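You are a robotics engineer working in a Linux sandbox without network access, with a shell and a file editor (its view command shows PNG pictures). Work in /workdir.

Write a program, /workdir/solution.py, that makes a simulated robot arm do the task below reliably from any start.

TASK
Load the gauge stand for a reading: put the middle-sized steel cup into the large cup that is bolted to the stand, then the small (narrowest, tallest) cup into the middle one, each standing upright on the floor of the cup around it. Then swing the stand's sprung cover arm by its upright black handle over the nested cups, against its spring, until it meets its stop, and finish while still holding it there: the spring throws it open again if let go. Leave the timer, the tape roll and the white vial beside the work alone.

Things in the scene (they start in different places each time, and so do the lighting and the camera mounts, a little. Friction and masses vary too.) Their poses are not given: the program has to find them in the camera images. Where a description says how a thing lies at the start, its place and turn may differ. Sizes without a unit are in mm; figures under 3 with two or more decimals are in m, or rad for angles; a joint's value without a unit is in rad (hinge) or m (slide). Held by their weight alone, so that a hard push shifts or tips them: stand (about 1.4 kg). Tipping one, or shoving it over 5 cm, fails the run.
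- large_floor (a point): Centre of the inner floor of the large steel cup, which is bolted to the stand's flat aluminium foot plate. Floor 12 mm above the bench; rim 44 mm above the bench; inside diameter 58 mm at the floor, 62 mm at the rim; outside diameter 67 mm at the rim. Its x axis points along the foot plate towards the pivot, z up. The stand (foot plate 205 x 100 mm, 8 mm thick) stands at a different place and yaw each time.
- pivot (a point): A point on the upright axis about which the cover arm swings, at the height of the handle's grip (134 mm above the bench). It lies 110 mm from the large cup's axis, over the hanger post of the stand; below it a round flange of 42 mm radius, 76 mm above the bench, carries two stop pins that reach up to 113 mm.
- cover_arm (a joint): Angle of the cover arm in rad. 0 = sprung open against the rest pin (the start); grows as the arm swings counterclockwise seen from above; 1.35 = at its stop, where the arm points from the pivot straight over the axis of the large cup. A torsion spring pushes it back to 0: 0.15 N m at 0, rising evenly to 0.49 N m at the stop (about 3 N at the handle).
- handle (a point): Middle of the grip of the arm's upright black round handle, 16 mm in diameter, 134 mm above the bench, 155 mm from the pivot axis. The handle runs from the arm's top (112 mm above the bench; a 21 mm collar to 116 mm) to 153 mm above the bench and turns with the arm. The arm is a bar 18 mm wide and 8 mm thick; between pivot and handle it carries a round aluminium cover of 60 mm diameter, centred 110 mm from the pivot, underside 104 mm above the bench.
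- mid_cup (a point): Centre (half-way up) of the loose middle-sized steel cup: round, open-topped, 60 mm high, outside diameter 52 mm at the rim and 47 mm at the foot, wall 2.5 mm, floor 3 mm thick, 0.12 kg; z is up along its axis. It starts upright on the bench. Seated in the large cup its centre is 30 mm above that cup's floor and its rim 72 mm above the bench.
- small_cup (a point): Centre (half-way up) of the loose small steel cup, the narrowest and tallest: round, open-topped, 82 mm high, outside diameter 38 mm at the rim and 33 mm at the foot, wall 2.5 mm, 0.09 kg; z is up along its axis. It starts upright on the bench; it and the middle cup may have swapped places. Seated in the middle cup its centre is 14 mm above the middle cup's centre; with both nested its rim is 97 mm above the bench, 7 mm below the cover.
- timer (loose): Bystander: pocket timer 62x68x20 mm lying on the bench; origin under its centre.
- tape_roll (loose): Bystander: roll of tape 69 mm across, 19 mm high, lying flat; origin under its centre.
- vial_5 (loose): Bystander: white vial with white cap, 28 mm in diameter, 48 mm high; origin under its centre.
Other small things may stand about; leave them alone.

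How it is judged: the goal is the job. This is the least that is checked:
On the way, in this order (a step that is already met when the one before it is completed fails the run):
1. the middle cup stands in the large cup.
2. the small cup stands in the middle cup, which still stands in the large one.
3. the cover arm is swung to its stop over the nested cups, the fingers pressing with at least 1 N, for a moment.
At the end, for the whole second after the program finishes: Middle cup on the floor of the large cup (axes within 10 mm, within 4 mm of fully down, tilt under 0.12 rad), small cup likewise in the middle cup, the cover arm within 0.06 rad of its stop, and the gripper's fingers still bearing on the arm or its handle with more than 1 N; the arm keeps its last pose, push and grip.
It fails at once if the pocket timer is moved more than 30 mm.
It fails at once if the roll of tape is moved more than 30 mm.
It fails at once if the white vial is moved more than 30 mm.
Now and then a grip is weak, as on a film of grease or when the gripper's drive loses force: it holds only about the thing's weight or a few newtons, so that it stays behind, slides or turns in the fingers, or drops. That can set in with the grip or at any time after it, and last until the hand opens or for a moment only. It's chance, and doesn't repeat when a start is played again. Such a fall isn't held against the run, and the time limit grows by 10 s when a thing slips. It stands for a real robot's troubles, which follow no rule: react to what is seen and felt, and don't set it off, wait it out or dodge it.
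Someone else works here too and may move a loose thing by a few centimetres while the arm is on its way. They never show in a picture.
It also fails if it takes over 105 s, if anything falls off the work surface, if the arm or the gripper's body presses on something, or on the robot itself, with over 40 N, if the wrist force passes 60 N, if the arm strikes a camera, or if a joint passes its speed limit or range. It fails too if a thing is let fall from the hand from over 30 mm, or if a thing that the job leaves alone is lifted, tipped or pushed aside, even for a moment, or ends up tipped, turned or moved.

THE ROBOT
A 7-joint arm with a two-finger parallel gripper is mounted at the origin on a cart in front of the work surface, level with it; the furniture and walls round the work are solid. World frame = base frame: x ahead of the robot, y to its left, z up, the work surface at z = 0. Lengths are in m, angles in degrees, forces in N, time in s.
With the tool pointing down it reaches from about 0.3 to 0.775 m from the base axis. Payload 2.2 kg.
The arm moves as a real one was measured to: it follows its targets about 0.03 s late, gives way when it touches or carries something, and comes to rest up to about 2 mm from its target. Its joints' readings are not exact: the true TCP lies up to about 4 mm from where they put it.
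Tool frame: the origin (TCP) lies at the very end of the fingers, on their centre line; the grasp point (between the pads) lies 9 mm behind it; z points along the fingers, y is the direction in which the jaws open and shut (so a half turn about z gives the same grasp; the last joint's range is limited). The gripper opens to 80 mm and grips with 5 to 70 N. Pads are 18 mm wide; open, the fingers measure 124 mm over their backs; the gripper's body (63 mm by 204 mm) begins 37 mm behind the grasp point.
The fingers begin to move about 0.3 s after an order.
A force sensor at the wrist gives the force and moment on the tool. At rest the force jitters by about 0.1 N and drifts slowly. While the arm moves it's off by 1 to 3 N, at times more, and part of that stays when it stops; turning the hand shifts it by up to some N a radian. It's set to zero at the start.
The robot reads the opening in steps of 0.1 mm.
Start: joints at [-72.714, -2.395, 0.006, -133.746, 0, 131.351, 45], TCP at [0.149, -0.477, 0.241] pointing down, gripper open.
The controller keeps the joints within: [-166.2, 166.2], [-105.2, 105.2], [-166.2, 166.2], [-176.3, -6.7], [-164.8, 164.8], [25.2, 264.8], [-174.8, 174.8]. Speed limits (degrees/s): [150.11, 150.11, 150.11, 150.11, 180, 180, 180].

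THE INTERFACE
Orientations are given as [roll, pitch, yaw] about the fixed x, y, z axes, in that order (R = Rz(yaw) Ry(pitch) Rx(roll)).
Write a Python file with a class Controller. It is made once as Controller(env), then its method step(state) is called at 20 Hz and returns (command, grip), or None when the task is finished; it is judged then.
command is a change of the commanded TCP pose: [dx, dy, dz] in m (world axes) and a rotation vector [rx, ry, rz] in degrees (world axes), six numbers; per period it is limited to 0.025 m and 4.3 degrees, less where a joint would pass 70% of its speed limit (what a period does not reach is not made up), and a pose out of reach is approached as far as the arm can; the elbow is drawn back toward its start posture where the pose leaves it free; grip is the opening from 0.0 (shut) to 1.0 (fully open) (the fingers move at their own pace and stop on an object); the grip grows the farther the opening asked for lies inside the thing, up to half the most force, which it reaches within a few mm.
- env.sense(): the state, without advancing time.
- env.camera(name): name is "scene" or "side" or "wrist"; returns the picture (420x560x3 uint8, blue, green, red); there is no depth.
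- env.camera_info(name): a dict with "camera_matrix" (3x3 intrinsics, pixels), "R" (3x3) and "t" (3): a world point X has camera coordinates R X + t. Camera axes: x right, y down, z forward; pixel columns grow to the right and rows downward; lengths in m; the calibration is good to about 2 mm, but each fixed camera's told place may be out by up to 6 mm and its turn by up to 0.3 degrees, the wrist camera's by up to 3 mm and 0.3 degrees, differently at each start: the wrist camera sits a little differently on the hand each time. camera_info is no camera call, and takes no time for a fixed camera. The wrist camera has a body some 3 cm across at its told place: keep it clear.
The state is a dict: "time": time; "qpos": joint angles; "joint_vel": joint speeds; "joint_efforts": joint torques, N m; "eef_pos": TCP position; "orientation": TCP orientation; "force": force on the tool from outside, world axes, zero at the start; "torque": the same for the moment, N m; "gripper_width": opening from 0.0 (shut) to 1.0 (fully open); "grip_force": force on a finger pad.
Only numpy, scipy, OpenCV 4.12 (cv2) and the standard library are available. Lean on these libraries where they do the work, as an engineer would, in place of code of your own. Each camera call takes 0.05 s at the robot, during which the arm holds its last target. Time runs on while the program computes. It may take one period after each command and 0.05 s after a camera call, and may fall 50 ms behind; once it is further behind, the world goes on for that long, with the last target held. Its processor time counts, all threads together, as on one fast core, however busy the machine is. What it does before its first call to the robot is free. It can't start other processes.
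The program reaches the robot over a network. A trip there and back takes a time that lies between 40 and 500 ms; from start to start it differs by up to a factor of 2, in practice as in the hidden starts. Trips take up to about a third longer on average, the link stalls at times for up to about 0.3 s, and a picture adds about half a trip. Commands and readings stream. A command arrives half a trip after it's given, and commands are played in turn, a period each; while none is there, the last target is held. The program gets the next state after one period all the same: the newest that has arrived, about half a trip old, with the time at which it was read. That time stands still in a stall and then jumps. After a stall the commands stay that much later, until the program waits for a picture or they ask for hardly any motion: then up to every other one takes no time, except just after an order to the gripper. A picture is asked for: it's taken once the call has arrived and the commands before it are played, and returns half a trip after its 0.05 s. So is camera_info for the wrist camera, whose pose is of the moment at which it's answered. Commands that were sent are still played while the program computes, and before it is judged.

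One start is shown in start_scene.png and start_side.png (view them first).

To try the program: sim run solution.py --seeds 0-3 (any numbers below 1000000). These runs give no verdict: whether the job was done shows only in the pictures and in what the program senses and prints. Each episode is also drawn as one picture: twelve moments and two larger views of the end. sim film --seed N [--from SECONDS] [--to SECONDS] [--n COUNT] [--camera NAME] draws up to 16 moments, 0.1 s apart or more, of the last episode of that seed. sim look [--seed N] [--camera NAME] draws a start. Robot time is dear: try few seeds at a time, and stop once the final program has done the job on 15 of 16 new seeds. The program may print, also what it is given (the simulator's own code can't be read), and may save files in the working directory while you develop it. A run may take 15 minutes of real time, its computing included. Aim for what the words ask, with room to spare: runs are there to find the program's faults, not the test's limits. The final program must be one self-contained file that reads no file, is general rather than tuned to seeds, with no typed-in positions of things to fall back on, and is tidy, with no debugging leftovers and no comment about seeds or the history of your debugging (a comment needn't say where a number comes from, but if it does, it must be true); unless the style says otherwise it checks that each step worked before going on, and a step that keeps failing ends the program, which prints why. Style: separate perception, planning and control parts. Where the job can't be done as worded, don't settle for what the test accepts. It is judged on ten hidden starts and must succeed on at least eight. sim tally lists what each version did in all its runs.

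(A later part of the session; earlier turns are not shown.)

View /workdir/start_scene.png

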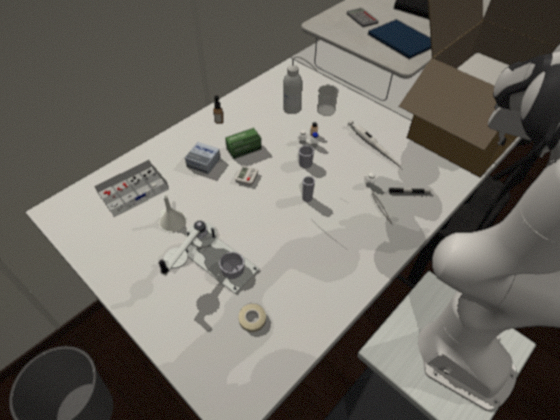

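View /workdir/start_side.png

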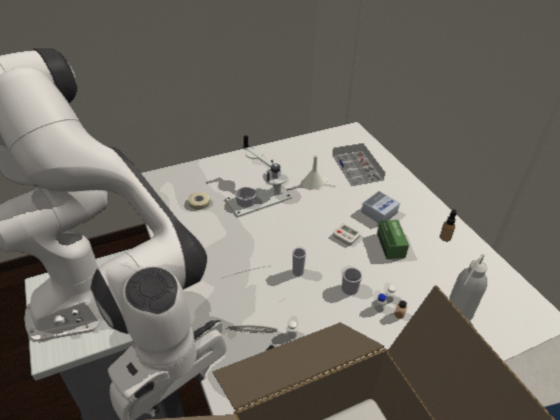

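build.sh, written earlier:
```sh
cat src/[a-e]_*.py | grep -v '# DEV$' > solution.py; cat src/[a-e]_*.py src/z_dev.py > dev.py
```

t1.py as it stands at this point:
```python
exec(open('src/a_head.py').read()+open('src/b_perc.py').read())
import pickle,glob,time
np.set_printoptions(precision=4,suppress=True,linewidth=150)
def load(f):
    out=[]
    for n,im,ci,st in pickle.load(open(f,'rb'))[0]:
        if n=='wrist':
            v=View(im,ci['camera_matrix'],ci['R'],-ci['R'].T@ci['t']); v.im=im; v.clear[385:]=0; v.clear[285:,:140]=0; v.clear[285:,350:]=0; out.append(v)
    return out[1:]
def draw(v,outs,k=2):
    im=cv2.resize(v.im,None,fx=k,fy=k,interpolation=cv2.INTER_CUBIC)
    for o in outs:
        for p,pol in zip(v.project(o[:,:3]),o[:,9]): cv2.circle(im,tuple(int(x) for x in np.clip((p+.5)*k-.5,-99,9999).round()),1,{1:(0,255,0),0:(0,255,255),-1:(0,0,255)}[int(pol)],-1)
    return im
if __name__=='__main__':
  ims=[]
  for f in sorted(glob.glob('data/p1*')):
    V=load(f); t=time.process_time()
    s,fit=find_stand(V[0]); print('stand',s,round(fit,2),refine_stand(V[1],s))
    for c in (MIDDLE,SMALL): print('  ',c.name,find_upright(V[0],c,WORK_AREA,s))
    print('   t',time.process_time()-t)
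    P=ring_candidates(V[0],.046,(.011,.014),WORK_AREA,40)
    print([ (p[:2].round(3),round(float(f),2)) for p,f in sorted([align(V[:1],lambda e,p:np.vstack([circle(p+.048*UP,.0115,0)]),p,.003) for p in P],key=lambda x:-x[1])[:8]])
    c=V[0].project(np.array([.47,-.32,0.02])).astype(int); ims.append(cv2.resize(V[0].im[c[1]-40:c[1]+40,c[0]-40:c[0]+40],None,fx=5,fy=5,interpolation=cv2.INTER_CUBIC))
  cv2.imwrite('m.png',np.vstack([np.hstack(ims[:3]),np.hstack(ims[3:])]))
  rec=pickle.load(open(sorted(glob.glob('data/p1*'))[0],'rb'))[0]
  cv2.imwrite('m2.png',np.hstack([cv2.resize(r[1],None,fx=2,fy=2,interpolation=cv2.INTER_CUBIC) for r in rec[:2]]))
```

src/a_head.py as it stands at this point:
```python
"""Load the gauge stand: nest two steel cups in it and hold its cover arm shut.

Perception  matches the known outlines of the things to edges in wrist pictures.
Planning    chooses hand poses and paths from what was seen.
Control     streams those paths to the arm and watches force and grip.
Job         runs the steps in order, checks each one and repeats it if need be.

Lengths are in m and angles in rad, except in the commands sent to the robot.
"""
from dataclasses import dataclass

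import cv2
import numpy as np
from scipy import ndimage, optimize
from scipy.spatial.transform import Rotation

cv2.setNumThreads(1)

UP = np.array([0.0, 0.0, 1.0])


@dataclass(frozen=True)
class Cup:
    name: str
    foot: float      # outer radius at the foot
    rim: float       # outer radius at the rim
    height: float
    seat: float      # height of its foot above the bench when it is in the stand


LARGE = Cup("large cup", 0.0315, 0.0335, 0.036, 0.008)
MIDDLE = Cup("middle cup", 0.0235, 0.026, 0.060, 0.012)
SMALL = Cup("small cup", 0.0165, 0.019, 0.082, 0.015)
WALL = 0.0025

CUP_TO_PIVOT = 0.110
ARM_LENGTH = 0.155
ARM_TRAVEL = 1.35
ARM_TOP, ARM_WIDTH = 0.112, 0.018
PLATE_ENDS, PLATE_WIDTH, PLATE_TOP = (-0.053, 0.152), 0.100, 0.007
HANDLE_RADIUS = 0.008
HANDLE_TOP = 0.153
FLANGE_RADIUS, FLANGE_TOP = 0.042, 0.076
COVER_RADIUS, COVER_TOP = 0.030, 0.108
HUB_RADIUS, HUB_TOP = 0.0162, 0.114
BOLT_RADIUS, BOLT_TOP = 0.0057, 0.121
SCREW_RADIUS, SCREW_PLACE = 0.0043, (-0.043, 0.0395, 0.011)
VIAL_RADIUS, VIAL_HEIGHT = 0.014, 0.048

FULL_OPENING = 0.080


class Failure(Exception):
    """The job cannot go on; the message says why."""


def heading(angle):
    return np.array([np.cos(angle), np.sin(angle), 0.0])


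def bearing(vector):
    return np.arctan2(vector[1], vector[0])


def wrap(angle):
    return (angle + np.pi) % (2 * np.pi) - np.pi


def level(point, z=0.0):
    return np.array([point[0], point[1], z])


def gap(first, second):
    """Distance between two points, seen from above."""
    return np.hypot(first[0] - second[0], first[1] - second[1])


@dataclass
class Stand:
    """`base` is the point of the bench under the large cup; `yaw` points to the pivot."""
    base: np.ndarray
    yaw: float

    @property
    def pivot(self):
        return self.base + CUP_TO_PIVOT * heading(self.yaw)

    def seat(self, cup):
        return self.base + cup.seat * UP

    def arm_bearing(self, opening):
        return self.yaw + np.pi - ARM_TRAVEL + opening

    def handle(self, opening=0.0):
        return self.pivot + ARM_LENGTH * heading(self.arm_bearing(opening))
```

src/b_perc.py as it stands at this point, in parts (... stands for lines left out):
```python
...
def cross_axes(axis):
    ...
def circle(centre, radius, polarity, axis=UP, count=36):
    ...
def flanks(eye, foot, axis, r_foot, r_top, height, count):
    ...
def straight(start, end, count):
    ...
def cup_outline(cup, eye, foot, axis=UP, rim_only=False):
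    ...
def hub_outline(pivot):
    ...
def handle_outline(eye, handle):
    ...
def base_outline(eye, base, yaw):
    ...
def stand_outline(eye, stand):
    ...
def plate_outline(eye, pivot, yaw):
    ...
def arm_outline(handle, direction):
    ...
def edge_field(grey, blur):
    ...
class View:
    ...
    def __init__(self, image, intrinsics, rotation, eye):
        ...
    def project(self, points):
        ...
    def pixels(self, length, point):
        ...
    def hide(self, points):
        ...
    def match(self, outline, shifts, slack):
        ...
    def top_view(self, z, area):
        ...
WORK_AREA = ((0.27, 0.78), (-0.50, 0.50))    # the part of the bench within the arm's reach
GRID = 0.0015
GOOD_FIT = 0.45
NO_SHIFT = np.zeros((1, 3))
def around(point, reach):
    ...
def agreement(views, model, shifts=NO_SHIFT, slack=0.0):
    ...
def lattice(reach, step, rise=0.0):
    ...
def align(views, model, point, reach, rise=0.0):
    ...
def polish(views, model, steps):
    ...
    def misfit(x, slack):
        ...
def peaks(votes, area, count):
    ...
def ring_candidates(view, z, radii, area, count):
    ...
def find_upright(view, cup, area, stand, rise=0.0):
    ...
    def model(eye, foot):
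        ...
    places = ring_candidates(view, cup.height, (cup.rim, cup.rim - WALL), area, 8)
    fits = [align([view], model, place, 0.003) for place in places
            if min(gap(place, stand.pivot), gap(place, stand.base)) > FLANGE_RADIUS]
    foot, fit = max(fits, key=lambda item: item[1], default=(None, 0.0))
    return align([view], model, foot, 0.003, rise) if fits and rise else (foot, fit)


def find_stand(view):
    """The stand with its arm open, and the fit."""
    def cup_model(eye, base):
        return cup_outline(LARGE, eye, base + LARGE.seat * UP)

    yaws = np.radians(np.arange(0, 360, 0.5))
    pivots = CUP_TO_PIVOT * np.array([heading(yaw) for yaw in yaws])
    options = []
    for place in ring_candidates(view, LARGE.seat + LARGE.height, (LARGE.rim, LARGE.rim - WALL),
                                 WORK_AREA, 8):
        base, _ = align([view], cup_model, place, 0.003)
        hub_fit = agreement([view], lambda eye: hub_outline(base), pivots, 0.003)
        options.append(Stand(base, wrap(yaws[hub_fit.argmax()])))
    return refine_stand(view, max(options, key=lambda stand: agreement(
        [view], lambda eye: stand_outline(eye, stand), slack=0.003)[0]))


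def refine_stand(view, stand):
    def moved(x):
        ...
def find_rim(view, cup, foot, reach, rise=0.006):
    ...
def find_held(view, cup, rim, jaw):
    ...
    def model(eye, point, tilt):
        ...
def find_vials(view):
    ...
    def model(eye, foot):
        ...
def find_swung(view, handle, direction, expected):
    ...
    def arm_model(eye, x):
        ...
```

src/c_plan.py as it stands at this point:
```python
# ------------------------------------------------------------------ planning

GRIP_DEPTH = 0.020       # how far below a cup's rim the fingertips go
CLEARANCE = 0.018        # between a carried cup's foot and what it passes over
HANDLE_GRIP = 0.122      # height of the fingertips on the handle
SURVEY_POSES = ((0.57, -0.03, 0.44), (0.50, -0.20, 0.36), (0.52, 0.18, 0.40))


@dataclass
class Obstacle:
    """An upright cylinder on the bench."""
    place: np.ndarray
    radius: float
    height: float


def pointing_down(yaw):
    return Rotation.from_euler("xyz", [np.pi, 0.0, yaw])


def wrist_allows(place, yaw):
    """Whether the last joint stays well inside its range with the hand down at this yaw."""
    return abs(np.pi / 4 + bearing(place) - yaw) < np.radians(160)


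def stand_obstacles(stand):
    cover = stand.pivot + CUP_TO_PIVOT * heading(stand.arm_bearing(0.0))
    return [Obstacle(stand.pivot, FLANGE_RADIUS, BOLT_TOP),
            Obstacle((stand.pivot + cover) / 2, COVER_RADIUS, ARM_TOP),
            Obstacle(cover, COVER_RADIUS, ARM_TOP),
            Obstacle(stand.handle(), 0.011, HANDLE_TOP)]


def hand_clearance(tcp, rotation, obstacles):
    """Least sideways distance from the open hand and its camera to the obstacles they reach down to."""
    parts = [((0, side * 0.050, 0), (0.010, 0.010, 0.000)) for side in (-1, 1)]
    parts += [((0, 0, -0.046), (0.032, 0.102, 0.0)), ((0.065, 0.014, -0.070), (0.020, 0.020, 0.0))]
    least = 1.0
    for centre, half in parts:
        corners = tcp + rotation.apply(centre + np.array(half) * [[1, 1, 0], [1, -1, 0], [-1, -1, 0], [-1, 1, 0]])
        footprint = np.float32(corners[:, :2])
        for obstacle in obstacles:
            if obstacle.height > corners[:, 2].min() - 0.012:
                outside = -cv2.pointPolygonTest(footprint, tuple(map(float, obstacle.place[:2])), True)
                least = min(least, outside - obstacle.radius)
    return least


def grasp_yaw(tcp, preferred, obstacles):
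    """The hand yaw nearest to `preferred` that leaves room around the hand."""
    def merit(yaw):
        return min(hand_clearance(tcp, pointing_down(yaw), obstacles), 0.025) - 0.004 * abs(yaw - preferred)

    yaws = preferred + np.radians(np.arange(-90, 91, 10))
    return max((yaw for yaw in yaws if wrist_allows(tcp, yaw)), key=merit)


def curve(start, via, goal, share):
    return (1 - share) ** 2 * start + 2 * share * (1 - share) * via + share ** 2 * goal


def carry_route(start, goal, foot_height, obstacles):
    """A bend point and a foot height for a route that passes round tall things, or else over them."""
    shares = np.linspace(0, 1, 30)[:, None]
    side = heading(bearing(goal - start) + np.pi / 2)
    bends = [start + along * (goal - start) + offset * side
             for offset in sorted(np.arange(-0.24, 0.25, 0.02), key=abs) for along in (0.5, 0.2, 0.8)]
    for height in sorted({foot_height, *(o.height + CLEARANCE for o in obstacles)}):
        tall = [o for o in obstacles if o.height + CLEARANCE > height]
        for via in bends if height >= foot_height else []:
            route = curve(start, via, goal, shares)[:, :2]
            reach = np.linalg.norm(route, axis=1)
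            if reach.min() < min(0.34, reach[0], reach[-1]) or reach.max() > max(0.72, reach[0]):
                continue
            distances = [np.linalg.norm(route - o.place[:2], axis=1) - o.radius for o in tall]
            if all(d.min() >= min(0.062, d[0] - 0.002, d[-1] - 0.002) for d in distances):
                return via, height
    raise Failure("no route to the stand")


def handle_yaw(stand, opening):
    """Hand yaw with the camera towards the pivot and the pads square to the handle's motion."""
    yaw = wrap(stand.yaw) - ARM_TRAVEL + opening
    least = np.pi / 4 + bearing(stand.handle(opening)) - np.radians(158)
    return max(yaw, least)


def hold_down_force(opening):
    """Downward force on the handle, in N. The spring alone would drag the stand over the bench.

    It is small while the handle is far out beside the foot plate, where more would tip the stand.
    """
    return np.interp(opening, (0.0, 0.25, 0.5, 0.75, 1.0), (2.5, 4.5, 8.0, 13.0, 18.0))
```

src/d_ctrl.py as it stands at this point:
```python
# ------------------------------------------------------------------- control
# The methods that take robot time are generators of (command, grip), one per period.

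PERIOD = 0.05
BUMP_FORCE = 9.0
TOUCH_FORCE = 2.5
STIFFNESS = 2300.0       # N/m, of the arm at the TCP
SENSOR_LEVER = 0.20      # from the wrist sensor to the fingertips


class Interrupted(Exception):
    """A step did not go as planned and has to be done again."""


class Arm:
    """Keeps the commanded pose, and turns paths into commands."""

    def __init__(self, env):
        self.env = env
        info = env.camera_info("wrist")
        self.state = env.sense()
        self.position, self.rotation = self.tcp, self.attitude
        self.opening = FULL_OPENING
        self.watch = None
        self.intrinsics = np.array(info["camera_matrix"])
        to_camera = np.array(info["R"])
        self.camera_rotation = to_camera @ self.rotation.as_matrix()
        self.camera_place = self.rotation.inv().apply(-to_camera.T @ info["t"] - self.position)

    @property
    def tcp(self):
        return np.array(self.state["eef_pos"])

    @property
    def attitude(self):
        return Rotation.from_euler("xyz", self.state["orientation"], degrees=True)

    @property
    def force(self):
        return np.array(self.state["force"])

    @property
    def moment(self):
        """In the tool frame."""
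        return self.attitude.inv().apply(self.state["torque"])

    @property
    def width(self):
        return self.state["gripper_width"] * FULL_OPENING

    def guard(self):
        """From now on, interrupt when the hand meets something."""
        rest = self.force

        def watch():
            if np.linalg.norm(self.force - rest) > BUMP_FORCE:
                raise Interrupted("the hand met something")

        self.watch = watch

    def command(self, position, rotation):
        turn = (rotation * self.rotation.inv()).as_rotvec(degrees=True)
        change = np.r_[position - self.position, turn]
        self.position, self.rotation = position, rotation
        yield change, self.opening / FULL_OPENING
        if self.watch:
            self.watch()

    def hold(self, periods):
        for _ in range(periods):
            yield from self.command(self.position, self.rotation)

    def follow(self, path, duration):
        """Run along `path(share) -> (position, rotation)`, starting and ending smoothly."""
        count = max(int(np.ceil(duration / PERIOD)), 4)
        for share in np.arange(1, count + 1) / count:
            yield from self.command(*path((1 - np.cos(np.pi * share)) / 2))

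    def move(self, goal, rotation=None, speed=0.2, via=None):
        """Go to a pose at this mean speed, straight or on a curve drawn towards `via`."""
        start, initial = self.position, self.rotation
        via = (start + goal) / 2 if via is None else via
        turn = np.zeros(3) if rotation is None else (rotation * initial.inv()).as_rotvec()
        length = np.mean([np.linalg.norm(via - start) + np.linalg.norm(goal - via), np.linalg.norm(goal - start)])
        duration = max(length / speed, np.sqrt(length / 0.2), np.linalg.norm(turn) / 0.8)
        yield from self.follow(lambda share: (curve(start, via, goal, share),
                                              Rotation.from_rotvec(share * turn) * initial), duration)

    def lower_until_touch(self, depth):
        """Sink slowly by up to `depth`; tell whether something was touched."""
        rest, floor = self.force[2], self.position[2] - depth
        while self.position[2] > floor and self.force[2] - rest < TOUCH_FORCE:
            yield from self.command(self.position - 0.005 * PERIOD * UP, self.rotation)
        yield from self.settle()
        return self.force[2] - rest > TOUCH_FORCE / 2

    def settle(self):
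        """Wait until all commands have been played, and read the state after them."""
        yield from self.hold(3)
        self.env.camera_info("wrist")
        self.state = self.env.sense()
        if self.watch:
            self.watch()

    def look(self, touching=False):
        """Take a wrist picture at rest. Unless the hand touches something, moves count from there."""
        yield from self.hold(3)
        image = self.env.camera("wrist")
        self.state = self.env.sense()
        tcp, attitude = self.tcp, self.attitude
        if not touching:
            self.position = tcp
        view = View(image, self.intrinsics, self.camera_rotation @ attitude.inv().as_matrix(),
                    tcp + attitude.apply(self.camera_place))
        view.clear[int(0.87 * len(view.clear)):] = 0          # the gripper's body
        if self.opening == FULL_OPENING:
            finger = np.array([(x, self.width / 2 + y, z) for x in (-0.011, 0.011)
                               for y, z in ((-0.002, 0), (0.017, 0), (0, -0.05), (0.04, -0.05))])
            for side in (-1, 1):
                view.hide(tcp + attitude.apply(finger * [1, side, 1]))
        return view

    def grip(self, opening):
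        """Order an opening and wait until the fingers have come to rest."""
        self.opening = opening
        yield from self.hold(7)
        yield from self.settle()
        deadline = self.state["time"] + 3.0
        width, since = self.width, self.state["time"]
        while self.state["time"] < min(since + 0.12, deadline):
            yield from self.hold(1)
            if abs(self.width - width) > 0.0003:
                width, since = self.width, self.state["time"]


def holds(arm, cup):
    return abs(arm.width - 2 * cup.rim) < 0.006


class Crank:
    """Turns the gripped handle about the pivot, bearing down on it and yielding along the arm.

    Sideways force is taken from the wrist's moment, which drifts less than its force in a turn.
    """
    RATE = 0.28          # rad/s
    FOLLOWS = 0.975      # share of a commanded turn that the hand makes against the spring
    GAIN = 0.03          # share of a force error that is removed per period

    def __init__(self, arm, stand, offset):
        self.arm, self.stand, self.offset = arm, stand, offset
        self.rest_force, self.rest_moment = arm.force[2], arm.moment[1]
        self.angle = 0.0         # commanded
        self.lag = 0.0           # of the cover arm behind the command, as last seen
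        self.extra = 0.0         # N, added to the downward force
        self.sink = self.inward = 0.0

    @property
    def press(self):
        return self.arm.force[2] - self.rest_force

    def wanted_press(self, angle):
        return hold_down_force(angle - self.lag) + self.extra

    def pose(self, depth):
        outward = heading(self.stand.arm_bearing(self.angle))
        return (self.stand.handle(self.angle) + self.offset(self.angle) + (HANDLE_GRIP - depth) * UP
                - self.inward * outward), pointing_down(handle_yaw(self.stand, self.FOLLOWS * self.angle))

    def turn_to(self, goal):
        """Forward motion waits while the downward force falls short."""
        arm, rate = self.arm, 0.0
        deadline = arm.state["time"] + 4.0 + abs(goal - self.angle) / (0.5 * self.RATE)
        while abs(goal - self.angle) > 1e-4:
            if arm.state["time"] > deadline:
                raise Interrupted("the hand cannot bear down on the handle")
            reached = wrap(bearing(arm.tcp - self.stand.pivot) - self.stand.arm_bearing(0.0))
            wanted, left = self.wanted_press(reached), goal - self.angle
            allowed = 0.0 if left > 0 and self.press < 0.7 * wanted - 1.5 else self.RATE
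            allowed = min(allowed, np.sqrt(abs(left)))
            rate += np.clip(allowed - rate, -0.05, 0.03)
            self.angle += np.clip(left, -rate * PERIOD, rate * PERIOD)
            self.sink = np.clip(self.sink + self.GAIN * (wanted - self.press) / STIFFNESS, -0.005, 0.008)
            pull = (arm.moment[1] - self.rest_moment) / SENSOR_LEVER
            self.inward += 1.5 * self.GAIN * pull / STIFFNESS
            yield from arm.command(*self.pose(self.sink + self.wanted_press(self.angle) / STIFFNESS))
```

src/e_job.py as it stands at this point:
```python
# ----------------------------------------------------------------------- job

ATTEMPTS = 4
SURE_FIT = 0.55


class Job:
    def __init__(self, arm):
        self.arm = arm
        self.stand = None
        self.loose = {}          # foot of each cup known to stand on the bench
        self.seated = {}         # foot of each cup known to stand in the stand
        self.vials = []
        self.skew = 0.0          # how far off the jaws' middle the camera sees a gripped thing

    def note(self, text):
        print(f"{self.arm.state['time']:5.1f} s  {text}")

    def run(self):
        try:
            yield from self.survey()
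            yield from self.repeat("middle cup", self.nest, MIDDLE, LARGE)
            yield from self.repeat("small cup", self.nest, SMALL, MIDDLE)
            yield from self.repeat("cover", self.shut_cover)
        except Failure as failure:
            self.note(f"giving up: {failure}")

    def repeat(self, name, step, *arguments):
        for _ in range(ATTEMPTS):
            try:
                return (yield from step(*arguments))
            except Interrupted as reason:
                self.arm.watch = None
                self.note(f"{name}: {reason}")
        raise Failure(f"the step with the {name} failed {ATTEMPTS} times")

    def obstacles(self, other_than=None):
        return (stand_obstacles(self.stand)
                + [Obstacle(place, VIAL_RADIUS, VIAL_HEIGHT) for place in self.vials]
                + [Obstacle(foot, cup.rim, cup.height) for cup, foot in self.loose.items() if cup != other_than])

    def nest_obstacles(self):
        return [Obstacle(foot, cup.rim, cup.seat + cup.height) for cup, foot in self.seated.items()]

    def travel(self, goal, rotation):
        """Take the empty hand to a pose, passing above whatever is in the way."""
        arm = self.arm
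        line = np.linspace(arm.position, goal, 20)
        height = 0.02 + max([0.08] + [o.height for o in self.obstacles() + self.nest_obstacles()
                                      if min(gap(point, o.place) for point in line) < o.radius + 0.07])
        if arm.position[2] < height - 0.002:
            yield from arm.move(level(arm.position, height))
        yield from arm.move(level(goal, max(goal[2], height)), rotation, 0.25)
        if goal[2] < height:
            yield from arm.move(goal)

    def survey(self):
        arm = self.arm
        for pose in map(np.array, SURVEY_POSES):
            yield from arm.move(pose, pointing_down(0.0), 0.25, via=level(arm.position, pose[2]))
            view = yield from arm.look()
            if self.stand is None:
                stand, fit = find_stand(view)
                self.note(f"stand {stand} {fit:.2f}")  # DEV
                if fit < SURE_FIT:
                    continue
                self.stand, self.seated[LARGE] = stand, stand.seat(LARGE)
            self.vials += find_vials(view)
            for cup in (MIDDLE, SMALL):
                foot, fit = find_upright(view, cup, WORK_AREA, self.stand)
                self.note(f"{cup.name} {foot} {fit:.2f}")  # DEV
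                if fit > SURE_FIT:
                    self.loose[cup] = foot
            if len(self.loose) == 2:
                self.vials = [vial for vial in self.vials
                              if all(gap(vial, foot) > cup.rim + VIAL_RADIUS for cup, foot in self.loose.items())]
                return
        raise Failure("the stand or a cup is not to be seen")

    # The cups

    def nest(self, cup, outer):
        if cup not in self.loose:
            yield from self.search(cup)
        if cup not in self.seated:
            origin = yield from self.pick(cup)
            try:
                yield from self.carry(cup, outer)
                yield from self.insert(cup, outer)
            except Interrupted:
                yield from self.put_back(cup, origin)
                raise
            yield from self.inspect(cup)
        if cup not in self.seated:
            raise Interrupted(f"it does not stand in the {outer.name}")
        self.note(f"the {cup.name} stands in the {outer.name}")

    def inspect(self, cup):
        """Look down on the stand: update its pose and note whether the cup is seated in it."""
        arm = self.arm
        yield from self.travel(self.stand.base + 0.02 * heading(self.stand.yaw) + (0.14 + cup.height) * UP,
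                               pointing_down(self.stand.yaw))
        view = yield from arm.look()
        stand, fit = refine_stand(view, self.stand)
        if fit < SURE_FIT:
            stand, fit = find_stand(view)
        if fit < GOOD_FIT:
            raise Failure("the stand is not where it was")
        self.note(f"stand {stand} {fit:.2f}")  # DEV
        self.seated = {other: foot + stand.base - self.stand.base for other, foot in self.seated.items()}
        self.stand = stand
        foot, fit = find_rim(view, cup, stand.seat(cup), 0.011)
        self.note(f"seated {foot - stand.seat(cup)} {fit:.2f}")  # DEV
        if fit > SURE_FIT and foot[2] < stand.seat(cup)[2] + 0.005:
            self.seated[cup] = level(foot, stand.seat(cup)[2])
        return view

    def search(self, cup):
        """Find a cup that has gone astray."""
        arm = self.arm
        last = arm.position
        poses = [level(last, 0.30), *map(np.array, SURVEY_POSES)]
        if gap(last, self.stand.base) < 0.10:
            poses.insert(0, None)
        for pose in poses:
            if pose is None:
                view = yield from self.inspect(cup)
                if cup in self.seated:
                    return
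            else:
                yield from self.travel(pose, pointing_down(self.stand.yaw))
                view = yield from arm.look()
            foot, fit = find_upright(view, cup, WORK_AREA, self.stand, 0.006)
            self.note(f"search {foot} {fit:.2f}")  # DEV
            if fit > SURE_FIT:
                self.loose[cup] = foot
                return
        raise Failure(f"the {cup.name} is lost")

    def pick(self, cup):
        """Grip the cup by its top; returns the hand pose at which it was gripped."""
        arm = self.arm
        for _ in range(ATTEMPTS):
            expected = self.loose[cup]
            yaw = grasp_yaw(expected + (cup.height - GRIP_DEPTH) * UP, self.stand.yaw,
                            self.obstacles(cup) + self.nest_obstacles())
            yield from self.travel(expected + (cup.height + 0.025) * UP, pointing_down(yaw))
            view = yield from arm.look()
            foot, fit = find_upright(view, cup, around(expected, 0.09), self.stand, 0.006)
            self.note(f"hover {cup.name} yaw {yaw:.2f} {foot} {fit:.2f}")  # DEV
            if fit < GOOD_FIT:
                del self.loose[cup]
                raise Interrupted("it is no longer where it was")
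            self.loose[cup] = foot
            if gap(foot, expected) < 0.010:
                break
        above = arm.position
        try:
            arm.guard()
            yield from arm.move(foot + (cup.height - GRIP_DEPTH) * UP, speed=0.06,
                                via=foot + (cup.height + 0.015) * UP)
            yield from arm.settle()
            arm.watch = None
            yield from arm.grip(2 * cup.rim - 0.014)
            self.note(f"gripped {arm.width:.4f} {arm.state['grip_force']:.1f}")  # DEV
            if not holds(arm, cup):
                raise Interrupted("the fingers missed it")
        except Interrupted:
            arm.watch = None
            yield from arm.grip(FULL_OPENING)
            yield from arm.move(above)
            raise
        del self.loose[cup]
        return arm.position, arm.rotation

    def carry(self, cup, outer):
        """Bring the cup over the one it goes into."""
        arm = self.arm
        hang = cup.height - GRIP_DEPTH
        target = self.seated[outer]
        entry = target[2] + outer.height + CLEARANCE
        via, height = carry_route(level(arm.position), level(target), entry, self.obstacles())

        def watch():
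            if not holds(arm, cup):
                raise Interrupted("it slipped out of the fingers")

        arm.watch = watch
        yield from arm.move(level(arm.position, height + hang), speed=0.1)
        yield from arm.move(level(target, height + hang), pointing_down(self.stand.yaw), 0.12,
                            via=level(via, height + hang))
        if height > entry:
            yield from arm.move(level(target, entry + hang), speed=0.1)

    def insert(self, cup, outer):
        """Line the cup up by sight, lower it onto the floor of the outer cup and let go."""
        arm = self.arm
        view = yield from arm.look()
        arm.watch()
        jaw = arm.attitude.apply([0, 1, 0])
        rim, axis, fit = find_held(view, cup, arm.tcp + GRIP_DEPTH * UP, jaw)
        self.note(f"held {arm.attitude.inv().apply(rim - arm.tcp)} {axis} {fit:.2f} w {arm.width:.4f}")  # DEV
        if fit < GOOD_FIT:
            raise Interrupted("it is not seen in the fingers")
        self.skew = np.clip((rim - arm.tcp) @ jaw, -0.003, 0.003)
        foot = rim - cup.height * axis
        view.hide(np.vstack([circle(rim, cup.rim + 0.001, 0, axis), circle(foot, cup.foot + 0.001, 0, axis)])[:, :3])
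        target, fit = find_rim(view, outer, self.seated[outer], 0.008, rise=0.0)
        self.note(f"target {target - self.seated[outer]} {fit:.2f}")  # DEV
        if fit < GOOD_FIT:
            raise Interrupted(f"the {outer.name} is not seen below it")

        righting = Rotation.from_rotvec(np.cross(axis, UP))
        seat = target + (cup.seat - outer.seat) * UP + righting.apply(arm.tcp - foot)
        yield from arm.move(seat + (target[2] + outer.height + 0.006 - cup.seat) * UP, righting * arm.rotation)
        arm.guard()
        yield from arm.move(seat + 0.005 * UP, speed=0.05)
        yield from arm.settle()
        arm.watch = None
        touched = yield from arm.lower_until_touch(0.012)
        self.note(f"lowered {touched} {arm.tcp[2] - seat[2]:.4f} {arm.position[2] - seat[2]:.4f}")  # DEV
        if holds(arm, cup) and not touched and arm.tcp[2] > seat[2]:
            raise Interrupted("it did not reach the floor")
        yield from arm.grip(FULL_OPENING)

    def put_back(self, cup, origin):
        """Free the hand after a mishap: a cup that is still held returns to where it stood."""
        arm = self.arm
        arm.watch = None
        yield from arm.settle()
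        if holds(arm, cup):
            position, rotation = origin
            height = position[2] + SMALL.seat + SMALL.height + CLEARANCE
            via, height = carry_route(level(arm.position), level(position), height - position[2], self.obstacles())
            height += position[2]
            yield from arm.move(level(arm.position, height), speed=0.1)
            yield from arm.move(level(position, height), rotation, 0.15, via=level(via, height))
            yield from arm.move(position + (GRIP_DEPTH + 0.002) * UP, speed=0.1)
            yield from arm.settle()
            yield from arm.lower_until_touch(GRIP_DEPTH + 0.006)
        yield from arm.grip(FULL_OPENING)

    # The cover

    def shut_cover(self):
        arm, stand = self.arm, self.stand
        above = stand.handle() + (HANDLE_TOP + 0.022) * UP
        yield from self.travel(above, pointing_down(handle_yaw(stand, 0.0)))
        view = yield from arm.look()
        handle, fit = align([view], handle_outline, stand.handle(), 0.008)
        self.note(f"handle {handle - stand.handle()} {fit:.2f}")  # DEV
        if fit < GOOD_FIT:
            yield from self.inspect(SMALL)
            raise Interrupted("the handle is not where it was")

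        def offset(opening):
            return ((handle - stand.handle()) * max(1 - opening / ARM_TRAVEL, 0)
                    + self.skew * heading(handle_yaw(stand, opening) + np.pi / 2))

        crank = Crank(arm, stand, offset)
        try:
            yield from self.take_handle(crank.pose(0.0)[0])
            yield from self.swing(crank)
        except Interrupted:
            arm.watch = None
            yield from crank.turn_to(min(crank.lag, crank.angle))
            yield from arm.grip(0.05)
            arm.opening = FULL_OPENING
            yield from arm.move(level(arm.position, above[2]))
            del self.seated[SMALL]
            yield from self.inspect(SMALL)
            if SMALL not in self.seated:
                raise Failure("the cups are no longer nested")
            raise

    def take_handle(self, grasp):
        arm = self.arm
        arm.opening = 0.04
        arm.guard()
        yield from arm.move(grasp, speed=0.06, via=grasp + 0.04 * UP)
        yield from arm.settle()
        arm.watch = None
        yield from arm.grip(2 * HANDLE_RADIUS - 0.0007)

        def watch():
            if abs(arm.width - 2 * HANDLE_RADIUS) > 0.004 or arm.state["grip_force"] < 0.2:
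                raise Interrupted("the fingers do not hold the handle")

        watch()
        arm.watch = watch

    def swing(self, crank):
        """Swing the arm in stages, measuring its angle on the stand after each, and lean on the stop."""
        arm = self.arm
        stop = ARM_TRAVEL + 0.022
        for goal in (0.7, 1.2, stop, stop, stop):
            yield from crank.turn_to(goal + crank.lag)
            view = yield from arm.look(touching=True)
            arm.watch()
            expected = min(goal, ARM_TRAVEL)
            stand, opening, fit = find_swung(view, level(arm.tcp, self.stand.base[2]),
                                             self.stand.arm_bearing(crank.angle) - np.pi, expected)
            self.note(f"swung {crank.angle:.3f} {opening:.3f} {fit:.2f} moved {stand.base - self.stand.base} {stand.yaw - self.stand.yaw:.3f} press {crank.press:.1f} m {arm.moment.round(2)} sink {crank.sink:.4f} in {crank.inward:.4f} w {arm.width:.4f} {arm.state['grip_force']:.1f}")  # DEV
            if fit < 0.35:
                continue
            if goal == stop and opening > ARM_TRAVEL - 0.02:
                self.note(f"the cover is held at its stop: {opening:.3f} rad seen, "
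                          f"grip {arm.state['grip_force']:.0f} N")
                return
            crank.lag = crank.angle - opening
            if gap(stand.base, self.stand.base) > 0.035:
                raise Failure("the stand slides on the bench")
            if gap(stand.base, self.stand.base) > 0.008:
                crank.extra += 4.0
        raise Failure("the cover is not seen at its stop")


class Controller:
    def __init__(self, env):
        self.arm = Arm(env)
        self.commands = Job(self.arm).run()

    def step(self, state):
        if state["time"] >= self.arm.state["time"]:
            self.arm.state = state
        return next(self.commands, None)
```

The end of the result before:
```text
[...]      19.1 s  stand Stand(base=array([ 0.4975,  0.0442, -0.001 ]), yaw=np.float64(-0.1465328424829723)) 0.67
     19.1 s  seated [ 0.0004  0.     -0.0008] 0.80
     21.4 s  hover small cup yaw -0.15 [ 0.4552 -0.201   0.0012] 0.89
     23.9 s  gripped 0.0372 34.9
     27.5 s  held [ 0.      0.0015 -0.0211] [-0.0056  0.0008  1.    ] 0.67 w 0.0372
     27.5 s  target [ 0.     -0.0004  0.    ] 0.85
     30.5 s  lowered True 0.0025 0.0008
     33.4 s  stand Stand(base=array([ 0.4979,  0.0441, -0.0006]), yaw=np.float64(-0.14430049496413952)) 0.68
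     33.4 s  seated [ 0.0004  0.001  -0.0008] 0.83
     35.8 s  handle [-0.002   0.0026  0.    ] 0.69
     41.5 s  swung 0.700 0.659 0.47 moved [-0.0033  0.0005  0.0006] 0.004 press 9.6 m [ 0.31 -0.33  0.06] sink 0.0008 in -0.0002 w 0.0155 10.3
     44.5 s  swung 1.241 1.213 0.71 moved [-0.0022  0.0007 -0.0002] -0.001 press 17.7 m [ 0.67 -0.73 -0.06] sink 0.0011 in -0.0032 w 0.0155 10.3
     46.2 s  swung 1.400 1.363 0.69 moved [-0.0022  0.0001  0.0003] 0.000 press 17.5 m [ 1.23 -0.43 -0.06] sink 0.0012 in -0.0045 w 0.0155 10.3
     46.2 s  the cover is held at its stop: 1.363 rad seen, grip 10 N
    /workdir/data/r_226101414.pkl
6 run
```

```bash
cd /workdir; python3 - <<'E'
def sub(f,*pairs):
    p=open(f).read()
    for a,b in pairs:
        assert a in p,a
        p=p.replace(a,b)
    open(f,'w').write(p)
def between(f,a,b,new):
    p=open(f).read(); i=p.index(a); j=p.index(b,i); open(f,'w').write(p[:i]+new+p[j:])

sub('src/a_head.py',('''@dataclass
class Stand''','''@dataclass
class Lying:
    """A cup on its side over the point `place`, its mouth towards `yaw`."""
    cup: Cup
    place: np.ndarray
    yaw: float

    @property
    def slope(self):
        return np.arctan2(self.cup.rim - self.cup.foot, self.cup.height)

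    @property
    def axis(self):
        return np.cos(self.slope) * heading(self.yaw) + np.sin(self.slope) * UP

    @property
    def foot(self):
        return self.place - self.cup.height / 2 * heading(self.yaw) + self.cup.foot * UP


@dataclass
class Stand'''))

sub('src/b_perc.py',('''def find_stand(view)''','''def find_lying(view, cup, area):
    """The cup on its side within `area`, and the fit."""
    def outline(eye, place, yaw):
        lying = Lying(cup, place, yaw)
        return cup_outline(cup, eye, lying.foot, lying.axis)

    radius = (cup.foot + cup.rim) / 2
    grey, clear = view.top_view(radius, area)
    field = edge_field(grey, 1.3) * clear[..., None]
    half = int(np.hypot(cup.height / 2, radius) / GRID) + 4
    rows, columns = np.mgrid[-half:half + 1, -half:half + 1] * GRID
    yaws = np.radians(np.arange(0, 180, 7.5))
    votes = []
    for yaw in yaws:
        along = columns * np.cos(yaw) + rows * np.sin(yaw)
        across = rows * np.cos(yaw) - columns * np.sin(yaw)
        body = np.float32((np.abs(along) < cup.height / 2) & (np.abs(across) < radius))
        border = np.gradient(-cv2.GaussianBlur(body, (0, 0), 1.0))[::-1]
        votes.append(sum(cv2.filter2D(field[..., i], -1, border[i]) for i in range(2)))
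    votes = np.array(votes)

    options = []
    shifts = lattice(0.010, 0.002)
    for place, row, column in peaks(votes.max(axis=0), area, 8):
        for turn in (-0.07, 0.0, 0.07, np.pi - 0.07, np.pi, np.pi + 0.07):
            yaw = yaws[votes[:, row, column].argmax()] + turn
            scores = agreement([view], lambda eye: outline(eye, place, yaw), shifts, 0.002)
            options.append((scores.max(), place + shifts[scores.argmax()], yaw))
    fits = []
    for _, place, yaw in sorted(options, key=lambda option: -option[0])[:4]:
        x, fit = polish([view], lambda eye, x: outline(eye, place + x[:3], yaw + x[3]),
                        np.array([0.001, 0.001, 0.001, 0.02]))
        fits.append((Lying(cup, place + np.clip(x[:3], -0.004, 0.010), yaw + x[3]), fit))
    return max(fits, key=lambda item: item[1])


def find_stand(view)'''))

between('src/c_plan.py','def pointing_down','def stand_obstacles','''def pointing_down(yaw, pitch=0.0):
    """The camera is on the side of `yaw`; a positive pitch points the fingers that way."""
    return Rotation.from_euler("xyz", [np.pi, -pitch, yaw])


def reachable(tcp, yaw, pitch=0.0):
    """Whether the last joint and the wrist's distance from the base stay well within range."""
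    wrist = np.linalg.norm(level(tcp) - 0.21 * np.sin(pitch) * heading(yaw))
    turn = np.degrees(yaw - bearing(tcp))
    return -110 < turn < 160 if pitch == 0 else -90 < turn < 150 and 0.31 < wrist < 0.73


''')
between('src/c_plan.py','def hand_clearance','def curve','''def block(*spans):
    """Points that fill a box with these (low, high) spans."""
    axes = [np.linspace(low, high, int((high - low) / 0.015) + 2) for low, high in spans]
    return np.stack(np.meshgrid(*axes), axis=-1).reshape(-1, 3)


FINGER = np.vstack([block((-0.009, 0.009), (0.040, 0.052), (-0.020, 0.0)),
                    block((-0.010, 0.010), (0.040, 0.062), (-0.046, -0.025))])
HAND = np.vstack([block((-0.032, 0.032), (-0.102, 0.102), (-0.110, -0.046)),     # gripper body
                  block((0.045, 0.085), (-0.006, 0.034), (-0.110, -0.072)),      # camera
                  block((-0.060, 0.060), (-0.060, 0.060), (-0.260, -0.130))])    # wrist


def hand_clearance(tcp, rotation, obstacles):
    """Least distance of the open hand from the obstacles, and of all but its fingers from the bench."""
    body = tcp + rotation.apply(HAND)
    points = np.vstack([body, tcp + rotation.apply(FINGER), tcp + rotation.apply(FINGER * [1, -1, 1])])
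    return min([body[:, 2].min()]
               + [np.maximum(np.linalg.norm(points[:, :2] - o.place[:2], axis=1) - o.radius,
                             points[:, 2] - o.height).min() for o in obstacles])


def grasp_yaw(tcp, preferred, obstacles):
    """The hand yaw nearest to `preferred` that leaves room around the hand."""
    def merit(yaw):
        return min(hand_clearance(tcp, pointing_down(yaw), obstacles), 0.02) - 0.004 * abs(yaw - preferred)

    yaws = preferred + np.radians(np.arange(-90, 91, 10))
    return max((yaw for yaw in yaws if reachable(tcp, yaw)), key=merit)


def righting_plan(lying, free_places, obstacles):
    """Hand poses to grip a lying cup and to set it down again, and whether it then stands.

    The hand leans over the cup's mouth to grip, and the other way to set it upright. Where
    there is no room to lean, the cup is only taken out and laid down somewhere freer.
    """
    cup = lying.cup
    along = cup.height - 0.016
    plans = []
    for side, facing in ((1, lying.yaw + np.pi), (-1, lying.yaw)):
        yaw = wrap(facing - 0.5) + 0.5
        for lean in np.radians([45, 35, 0]):
            grip = pointing_down(yaw, side * lean)
            centre = lying.foot + along * lying.axis
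            tcp = centre + grip.apply([0, 0, 0.007])
            if not reachable(tcp, yaw, side * lean):
                continue
            room = hand_clearance(tcp, grip, obstacles)
            pitch = side * (lean + lying.slope - np.pi / 2) if lean else 0.0
            for place in free_places:
                for new_yaw in yaw + np.radians(np.arange(-120, 121, 30)):
                    release = pointing_down(new_yaw, pitch)
                    if lean:
                        target = level(place, along) + release.apply([0, 0, 0.007])
                        use = hand_clearance(target, release, obstacles)
                    else:
                        target = level(place, tcp[2] - lying.place[2])
                        use = hand_clearance(target, pointing_down(new_yaw, side * np.pi / 4), obstacles)
                    if reachable(target, new_yaw, pitch or side * np.pi / 4):
                        merit = (min(room, 0.02) + min(use, 0.02) - 0.002 * abs(new_yaw - yaw)
                                 - (0.0 if lean else 0.02) - (0.03 if min(room, use) < 0.003 else 0.0))
                        plans.append((merit, (tcp, grip), (target, release), bool(lean)))
    if not plans:
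        raise Failure(f"the {cup.name} lies out of reach")
    return max(plans, key=lambda plan: plan[0])[1:]


''')

sub('src/d_ctrl.py',('''    def lower_until_touch''','''    def ease(self):
        """Take back what was commanded beyond the pose that the hand has reached."""
        self.watch = None
        yield from self.settle()
        yield from self.move(self.tcp)

    def lower_until_touch'''),
('''    def guard(self):
        """From now on, interrupt when the hand meets something."""
        rest = self.force

        def watch():
            if np.linalg.norm(self.force - rest) > BUMP_FORCE:
                raise Interrupted("the hand met something")
''','''    def holds(self, cup):
        return abs(self.width - (2 * cup.rim - 0.001)) < 0.005

    def guard(self, cup=None, limit=BUMP_FORCE, firm=False):
        """From now on, interrupt when the hand meets something or loses its hold on the cup."""
        rest = self.force

        def watch():
            if cup and not self.holds(cup):
                raise Interrupted("it slipped out of the fingers")
            if firm and self.state["grip_force"] < FIRM_GRIP:
                raise Interrupted("the grip is weak")
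            if np.linalg.norm(self.force - rest) > limit:
                raise Interrupted("the hand met something")
'''),
('''def holds(arm, cup):
    return abs(arm.width - 2 * cup.rim) < 0.006


''',''),("TOUCH_FORCE = 2.5\n","TOUCH_FORCE = 2.5\nFIRM_GRIP = 10.0\n"))

between('src/e_job.py','    def nest(self','    def inspect','''    def nest(self, cup, outer):
        if cup not in self.loose:
            yield from self.search(cup)
        if cup not in self.seated:
            origin = yield from self.pick(cup)
            try:
                yield from self.carry(cup, outer)
                yield from self.insert(cup, outer)
            except Interrupted:
                yield from self.put_back(cup, *origin)
                raise
            yield from self.inspect(cup)
        if cup not in self.seated:
            raise Interrupted(f"it does not stand in the {outer.name}")
        self.note(f"the {cup.name} stands in the {outer.name}")

''')
between('src/e_job.py','    def search(self','    def insert','''    def search(self, cup):
        """Find a cup that has gone astray, and stand it up if it has fallen over."""
        arm = self.arm
        last = arm.position
        if gap(last, self.stand.base) < 0.05:
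            yield from self.inspect(cup)
            if cup in self.seated:
                return
        for pose in (level(last, 0.30), *map(np.array, SURVEY_POSES)):
            yield from self.travel(pose, pointing_down(0.0))
            view = yield from arm.look()
            stand, fit = refine_stand(view, self.stand)
            if fit > SURE_FIT and gap(stand.base, self.stand.base) > 0.004:
                self.move_stand(stand)
            for other, foot in {**self.loose, **self.seated}.items():
                if other != LARGE:
                    view.hide(cup_outline(other, view.eye, foot)[:, :3])
            foot, fit = find_upright(view, cup, WORK_AREA, self.stand, 0.006)
            self.note(f"search {foot} {fit:.2f}")  # DEV
            if fit > SURE_FIT + 0.1:
                self.loose[cup] = foot
                return
            lying, lying_fit = find_lying(view, cup, around(last, 0.25))
            self.note(f"lying {lying.place} {lying.yaw:.2f} {lying_fit:.2f}")  # DEV
            if lying_fit > max(fit, SURE_FIT):
                return (yield from self.stand_up(lying))
            if fit > SURE_FIT:
                self.loose[cup] = foot
                return
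        raise Failure(f"the {cup.name} is lost")

    def stand_up(self, lying):
        arm, cup = self.arm, lying.cup
        self.note(f"the {cup.name} has fallen over")
        for _ in range(2):
            yield from self.travel(level(lying.place - 0.04 * heading(0.0), 0.18), pointing_down(0.0))
            view = yield from arm.look()
            lying, fit = find_lying(view, cup, around(lying.place, 0.12))
            self.note(f"lying {lying.place} {lying.yaw:.2f} {fit:.2f}")  # DEV
            if fit < GOOD_FIT:
                raise Interrupted("it no longer lies where it was")
            places = [place for place in self.first_places
                      if all(gap(place, foot) > 0.08 for foot in self.loose.values())]
            if min(gap(lying.place, self.stand.base), gap(lying.place, self.stand.pivot)) > 0.12:
                places.append(lying.place)
            grasp, release, upright = righting_plan(lying, places, self.obstacles() + self.nest_obstacles())
            self.note(f"plan {grasp[0]} {grasp[1].as_euler('xyz', degrees=True)} {release[0]} {release[1].as_euler('xyz', degrees=True)} {upright}")  # DEV

            yield from arm.move(level(grasp[0], 0.19), grasp[1])
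            yield from arm.move(grasp[0] + 0.06 * UP)
            yield from self.take(cup, grasp[0])
            yield from arm.move(level(grasp[0], 0.16 if self.near_stand(grasp[0], release[0]) else 0.12))
            yield from arm.move(level(release[0], arm.position[2]), release[1], 0.15)
            yield from arm.move(release[0] + 0.008 * UP, speed=0.1)
            yield from arm.settle()
            held = arm.holds(cup)
            yield from arm.lower_until_touch(0.016 if held else 0.0)
            yield from arm.grip(FULL_OPENING)
            yield from arm.move(level(arm.position, 0.15))
            if not held:
                raise Interrupted("it slipped out of the fingers")
            if upright:
                self.loose[cup] = level(release[0] - release[1].apply([0, 0, 0.007]))
                return
            lying = Lying(cup, level(release[0]), 0.0)
        raise Interrupted("there is no room to stand it up")

    def near_stand(self, start, goal):
        return any(gap(point, o.place) < o.radius + 0.10
                   for point in np.linspace(start, goal, 10) for o in stand_obstacles(self.stand))

    def pick(self, cup):
        """Grip the cup by its top; returns the hand pose at which it was gripped."""
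        arm = self.arm
        for _ in range(ATTEMPTS):
            expected = self.loose[cup]
            yaw = grasp_yaw(expected + (cup.height - GRIP_DEPTH) * UP, self.stand.yaw,
                            self.obstacles(cup) + self.nest_obstacles())
            yield from self.travel(expected + (cup.height + 0.025) * UP, pointing_down(yaw))
            view = yield from arm.look()
            foot, fit = find_upright(view, cup, around(expected, 0.09), self.stand, 0.006)
            self.note(f"hover {cup.name} yaw {yaw:.2f} {foot} {fit:.2f}")  # DEV
            if fit < SURE_FIT:
                del self.loose[cup]
                raise Interrupted("it is no longer where it was")
            self.loose[cup] = foot
            if gap(foot, expected) < 0.010:
                break
        yield from self.take(cup, foot + (cup.height - GRIP_DEPTH) * UP)
        del self.loose[cup]
        return arm.position, arm.rotation

    def take(self, cup, grasp):
        """Come down on the cup and close the fingers; back off if that does not give a firm hold."""
        arm = self.arm
        above = arm.position
        try:
            arm.guard()
            yield from arm.move(grasp, speed=0.06, via=level(grasp, above[2] - 0.010))
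            yield from arm.settle()
            arm.watch = None
            yield from arm.grip(2 * cup.rim - 0.014)
            self.note(f"gripped {arm.width:.4f} {arm.state['grip_force']:.1f}")  # DEV
            if not arm.holds(cup) or arm.state["grip_force"] < FIRM_GRIP:
                raise Interrupted("the fingers have no firm hold on it")
        except Interrupted:
            yield from arm.ease()
            yield from arm.grip(FULL_OPENING)
            yield from arm.move(above)
            raise

    def carry(self, cup, outer):
        """Bring the cup over the one it goes into."""
        arm = self.arm
        hang = cup.height - GRIP_DEPTH
        target = self.seated[outer]
        entry = target[2] + outer.height + CLEARANCE
        via, height = carry_route(level(arm.position), level(target), entry, self.obstacles())
        arm.guard(cup, 2 * BUMP_FORCE, firm=True)
        yield from arm.move(level(arm.position, height + hang), speed=0.1)
        arm.guard(cup, 2 * BUMP_FORCE)
        yield from arm.move(level(target, height + hang), pointing_down(self.stand.yaw), 0.12,
                            via=level(via, height + hang))
        if height > entry:
            yield from arm.move(level(target, entry + hang), speed=0.1)

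''')
between('src/e_job.py','''        arm.guard()
        yield from arm.move(seat + 0.005''','    # The cover','''        try:
            arm.guard(cup)
            yield from arm.move(seat + 0.005 * UP, speed=0.05)
            yield from arm.settle()
            arm.watch = None
            yield from arm.lower_until_touch(0.012)
            self.note(f"lowered {arm.tcp[2] - seat[2]:.4f} {arm.position[2] - seat[2]:.4f}")  # DEV
        except Interrupted:
            # A cup that has slid down in the fingers meets the floor early; that does no harm.
            yield from arm.ease()
            if not arm.holds(cup) or arm.tcp[2] > seat[2] + GRIP_DEPTH:
                raise
        yield from arm.grip(FULL_OPENING)

    def put_back(self, cup, position, rotation):
        """Free the hand after a mishap: a cup that is still held returns to where it stood."""
        arm = self.arm
        yield from arm.ease()
        if arm.holds(cup) and gap(arm.position, position) > 0.010:
            via, height = carry_route(level(arm.position), level(position),
                                      MIDDLE.seat + MIDDLE.height + CLEARANCE, self.obstacles())
            yield from arm.move(level(arm.position, position[2] + height), speed=0.1)
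            yield from arm.move(position + height * UP, rotation, 0.15, via=level(via, position[2] + height))
        if arm.holds(cup):
            yield from arm.move(level(position, min(position[2] + GRIP_DEPTH, arm.position[2])), speed=0.1)
            yield from arm.settle()
        if arm.holds(cup):
            yield from arm.lower_until_touch(arm.position[2] - position[2] + 0.003)
        else:
            yield from arm.move(arm.position + 0.02 * UP)
        yield from arm.grip(FULL_OPENING)

''')
sub('src/e_job.py',('''        self.seated = {other: foot + stand.base - self.stand.base for other, foot in self.seated.items()}
        self.stand = stand
''','''        self.move_stand(stand)
'''),
('''            self.seated[cup] = level(foot, stand.seat(cup)[2])
        return view
''','''            self.seated[cup] = level(foot, stand.seat(cup)[2])

    def move_stand(self, stand):
        self.seated = {cup: foot + stand.base - self.stand.base for cup, foot in self.seated.items()}
        self.stand = stand
'''),
('''        self.vials = []
''','''        self.first_places = []   # where the cups stood at the start
        self.vials = []
'''),
('''            if len(self.loose) == 2:
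''','''            if len(self.loose) == 2:
                self.first_places = list(self.loose.values())
'''),
('arm.state["grip_force"] < 0.2','arm.state["grip_force"] < 2.0'),
("ARM_TRAVEL + 0.022","ARM_TRAVEL + 0.017"))
E
sh build.sh
cat > drop_tail.py <<'E'

# test harness: force the fingers open for a moment while the cup is carried
_D=Controller; _carry=Job.carry; _s={}
def carry(self,cup,outer):
    if cup.name==WHICH and 'goal' not in _s: _s['goal']=self.seated[outer]; _s['n']=0
    yield from _carry(self,cup,outer)
Job.carry=carry
class Controller(_D):
    def step(self,state):
        r=super().step(state)
        if r and 'goal' in _s and _s['n']<4 and gap(self.arm.position,_s['goal'])<DIST:
            _s['n']+=1; return r[0],self.arm.opening/.08+.2
        return r
E
(cat dev.py; echo "WHICH,DIST='middle cup',.17"; cat drop_tail.py) > e1.py;  sim run e1.py --seeds 11
python3 -c "
exec(open('lib.py').read())
for f in sorted(glob.glob('data/r_226*')):
    V,L=load(f); Q=np.array([s['qpos'] for s,p,o in L]); print(Q.min(0).round(),Q.max(0).round())"
```

```text
seed 11: ran (90.47 s, 3.76 s of it while the program computed)
  peaks (forces smoothed over 0.04 s; joint_speed as a share of its limit): {'wrist_N': 19.01, 'joint_speed': 0.74}
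  printed:
      3.4 s  stand Stand(base=array([ 0.4525,  0.103 , -0.0033]), yaw=np.float64(-0.27994608936386944)) 0.69
      3.4 s  middle cup [ 0.4415 -0.146   0.    ] 0.76
      3.4 s  small cup [ 0.5606 -0.3564  0.    ] 0.81
      6.3 s  hover middle cup yaw 0.24 [ 0.4371 -0.1479 -0.0016] 0.91
      8.4 s  gripped 0.0494 34.7
     12.7 s  middle cup: it slipped out of the fingers
     14.1 s  search [ 0.342  -0.0026  0.    ] 0.33
     14.1 s  lying [ 0.3175 -0.0072 -0.0038] 3.33 0.96
     14.1 s  the middle cup has fallen over
     16.6 s  lying [ 0.318 -0.008 -0.002] 3.32 0.93
     16.6 s  plan [ 0.3042 -0.0105  0.0163] [180.       0.      10.4505] [ 0.318  -0.008   0.0183] [180.       0.     100.4505] False
     20.3 s  gripped 0.0506 35.0
     32.4 s  lying [ 0.3139  0.0075 -0.0038] 4.90 0.83
     32.4 s  plan [ 0.3156 -0.0014  0.0165] [180.     -45.     100.7722] [0.3148 0.0028 0.0388] [180.      42.6141 100.7722] True
     38.2 s  gripped 0.0510 34.8
     49.1 s  hover middle cup yaw -0.28 [ 0.3139  0.0101 -0.0004] 0.92
     51.1 s  gripped 0.0503 34.9
     53.6 s  held [-0.0017  0.0005 -0.0185] [ 0.001  -0.0003  1.    ] 0.80 w 0.0503
     53.6 s  target [-0.0036  0.0014  0.    ] 0.80
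     56.2 s  lowered 0.0018 0.0002
     58.9 s  stand Stand(base=array([ 0.4492,  0.1044, -0.0012]), yaw=np.float64(-0.28483088848881083)) 0.70
     58.9 s  seated [-0.0006  0.0006 -0.0028] 0.89
     58.9 s  the middle cup stands in the large cup
     61.9 s  hover small cup yaw -0.28 [ 0.558  -0.3574  0.0008] 0.91
     64.0 s  gripped 0.0352 34.9
     69.4 s  held [-0.0002  0.0005 -0.0197] [-0.0021  0.0006  1.    ] 0.80 w 0.0352
     69.4 s  target [ 0.0004 -0.0006  0.    ] 0.90
     72.9 s  lowered -0.0006 -0.0020
     75.8 s  stand Stand(base=array([ 0.4493,  0.1045, -0.0009]), yaw=np.float64(-0.28626957331108044)) 0.69
     75.8 s  seated [ 0.0006  0.0004 -0.0022] 0.87
     75.8 s  the small cup stands in the middle cup
     78.0 s  handle [0.001  0.0026 0.    ] 0.64
     84.0 s  swung 0.700 0.676 0.45 moved [-0.0003  0.0023  0.0003] -0.005 press 9.4 m [ 0.59 -0.08 -0.14] sink 0.0009 in 0.0008 w 0.0155 10.3
     87.0 s  swung 1.224 1.177 0.72 moved [-0.0016 -0.0004 -0.0012] 0.010 press 17.6 m [ 0.79 -0.53 -0.11] sink 0.0014 in -0.0005 w 0.0155 10.3
     88.8 s  swung 1.414 1.347 0.79 moved [-0.002  -0.0019 -0.0015] 0.016 press 17.5 m [ 1.43 -0.37 -0.06] sink 0.0014 in -0.0017 w 0.0155 10.3
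     88.8 s  the cover is held at its stop: 1.347 rad seen, grip 10 N
    /workdir/data/r_226491759.pkl
seed 11 drawn, picture: /workdir/pics/film_23_11.png
1 run
[ -73.  -23.  -11. -159.   -4.  101.    3.] [ 22.  40.  26. -99.   7. 163. 158.]
[ -73.  -23.   -5. -147.   -6.  101.   17.] [ 32.  46.  26. -88.   6. 164. 139.]
[ -73.  -23.   -6. -151.   -3.  101.    7.] [ 23.  35.  26. -97.   7. 166. 130.]
[ -73.  -23.  -14. -152.   -7.  101.   24.] [ 36.  45.  26. -94.   7. 161. 158.]
[ -73.  -23.  -10. -147.   -6.  101.   24.] [ 18.  40.  26. -99.   6. 158. 148.]
[ -73.  -67. -125. -176.  -74.  101.  -84.] [ 90.  40.  26. -99.  36. 182. 158.]
```

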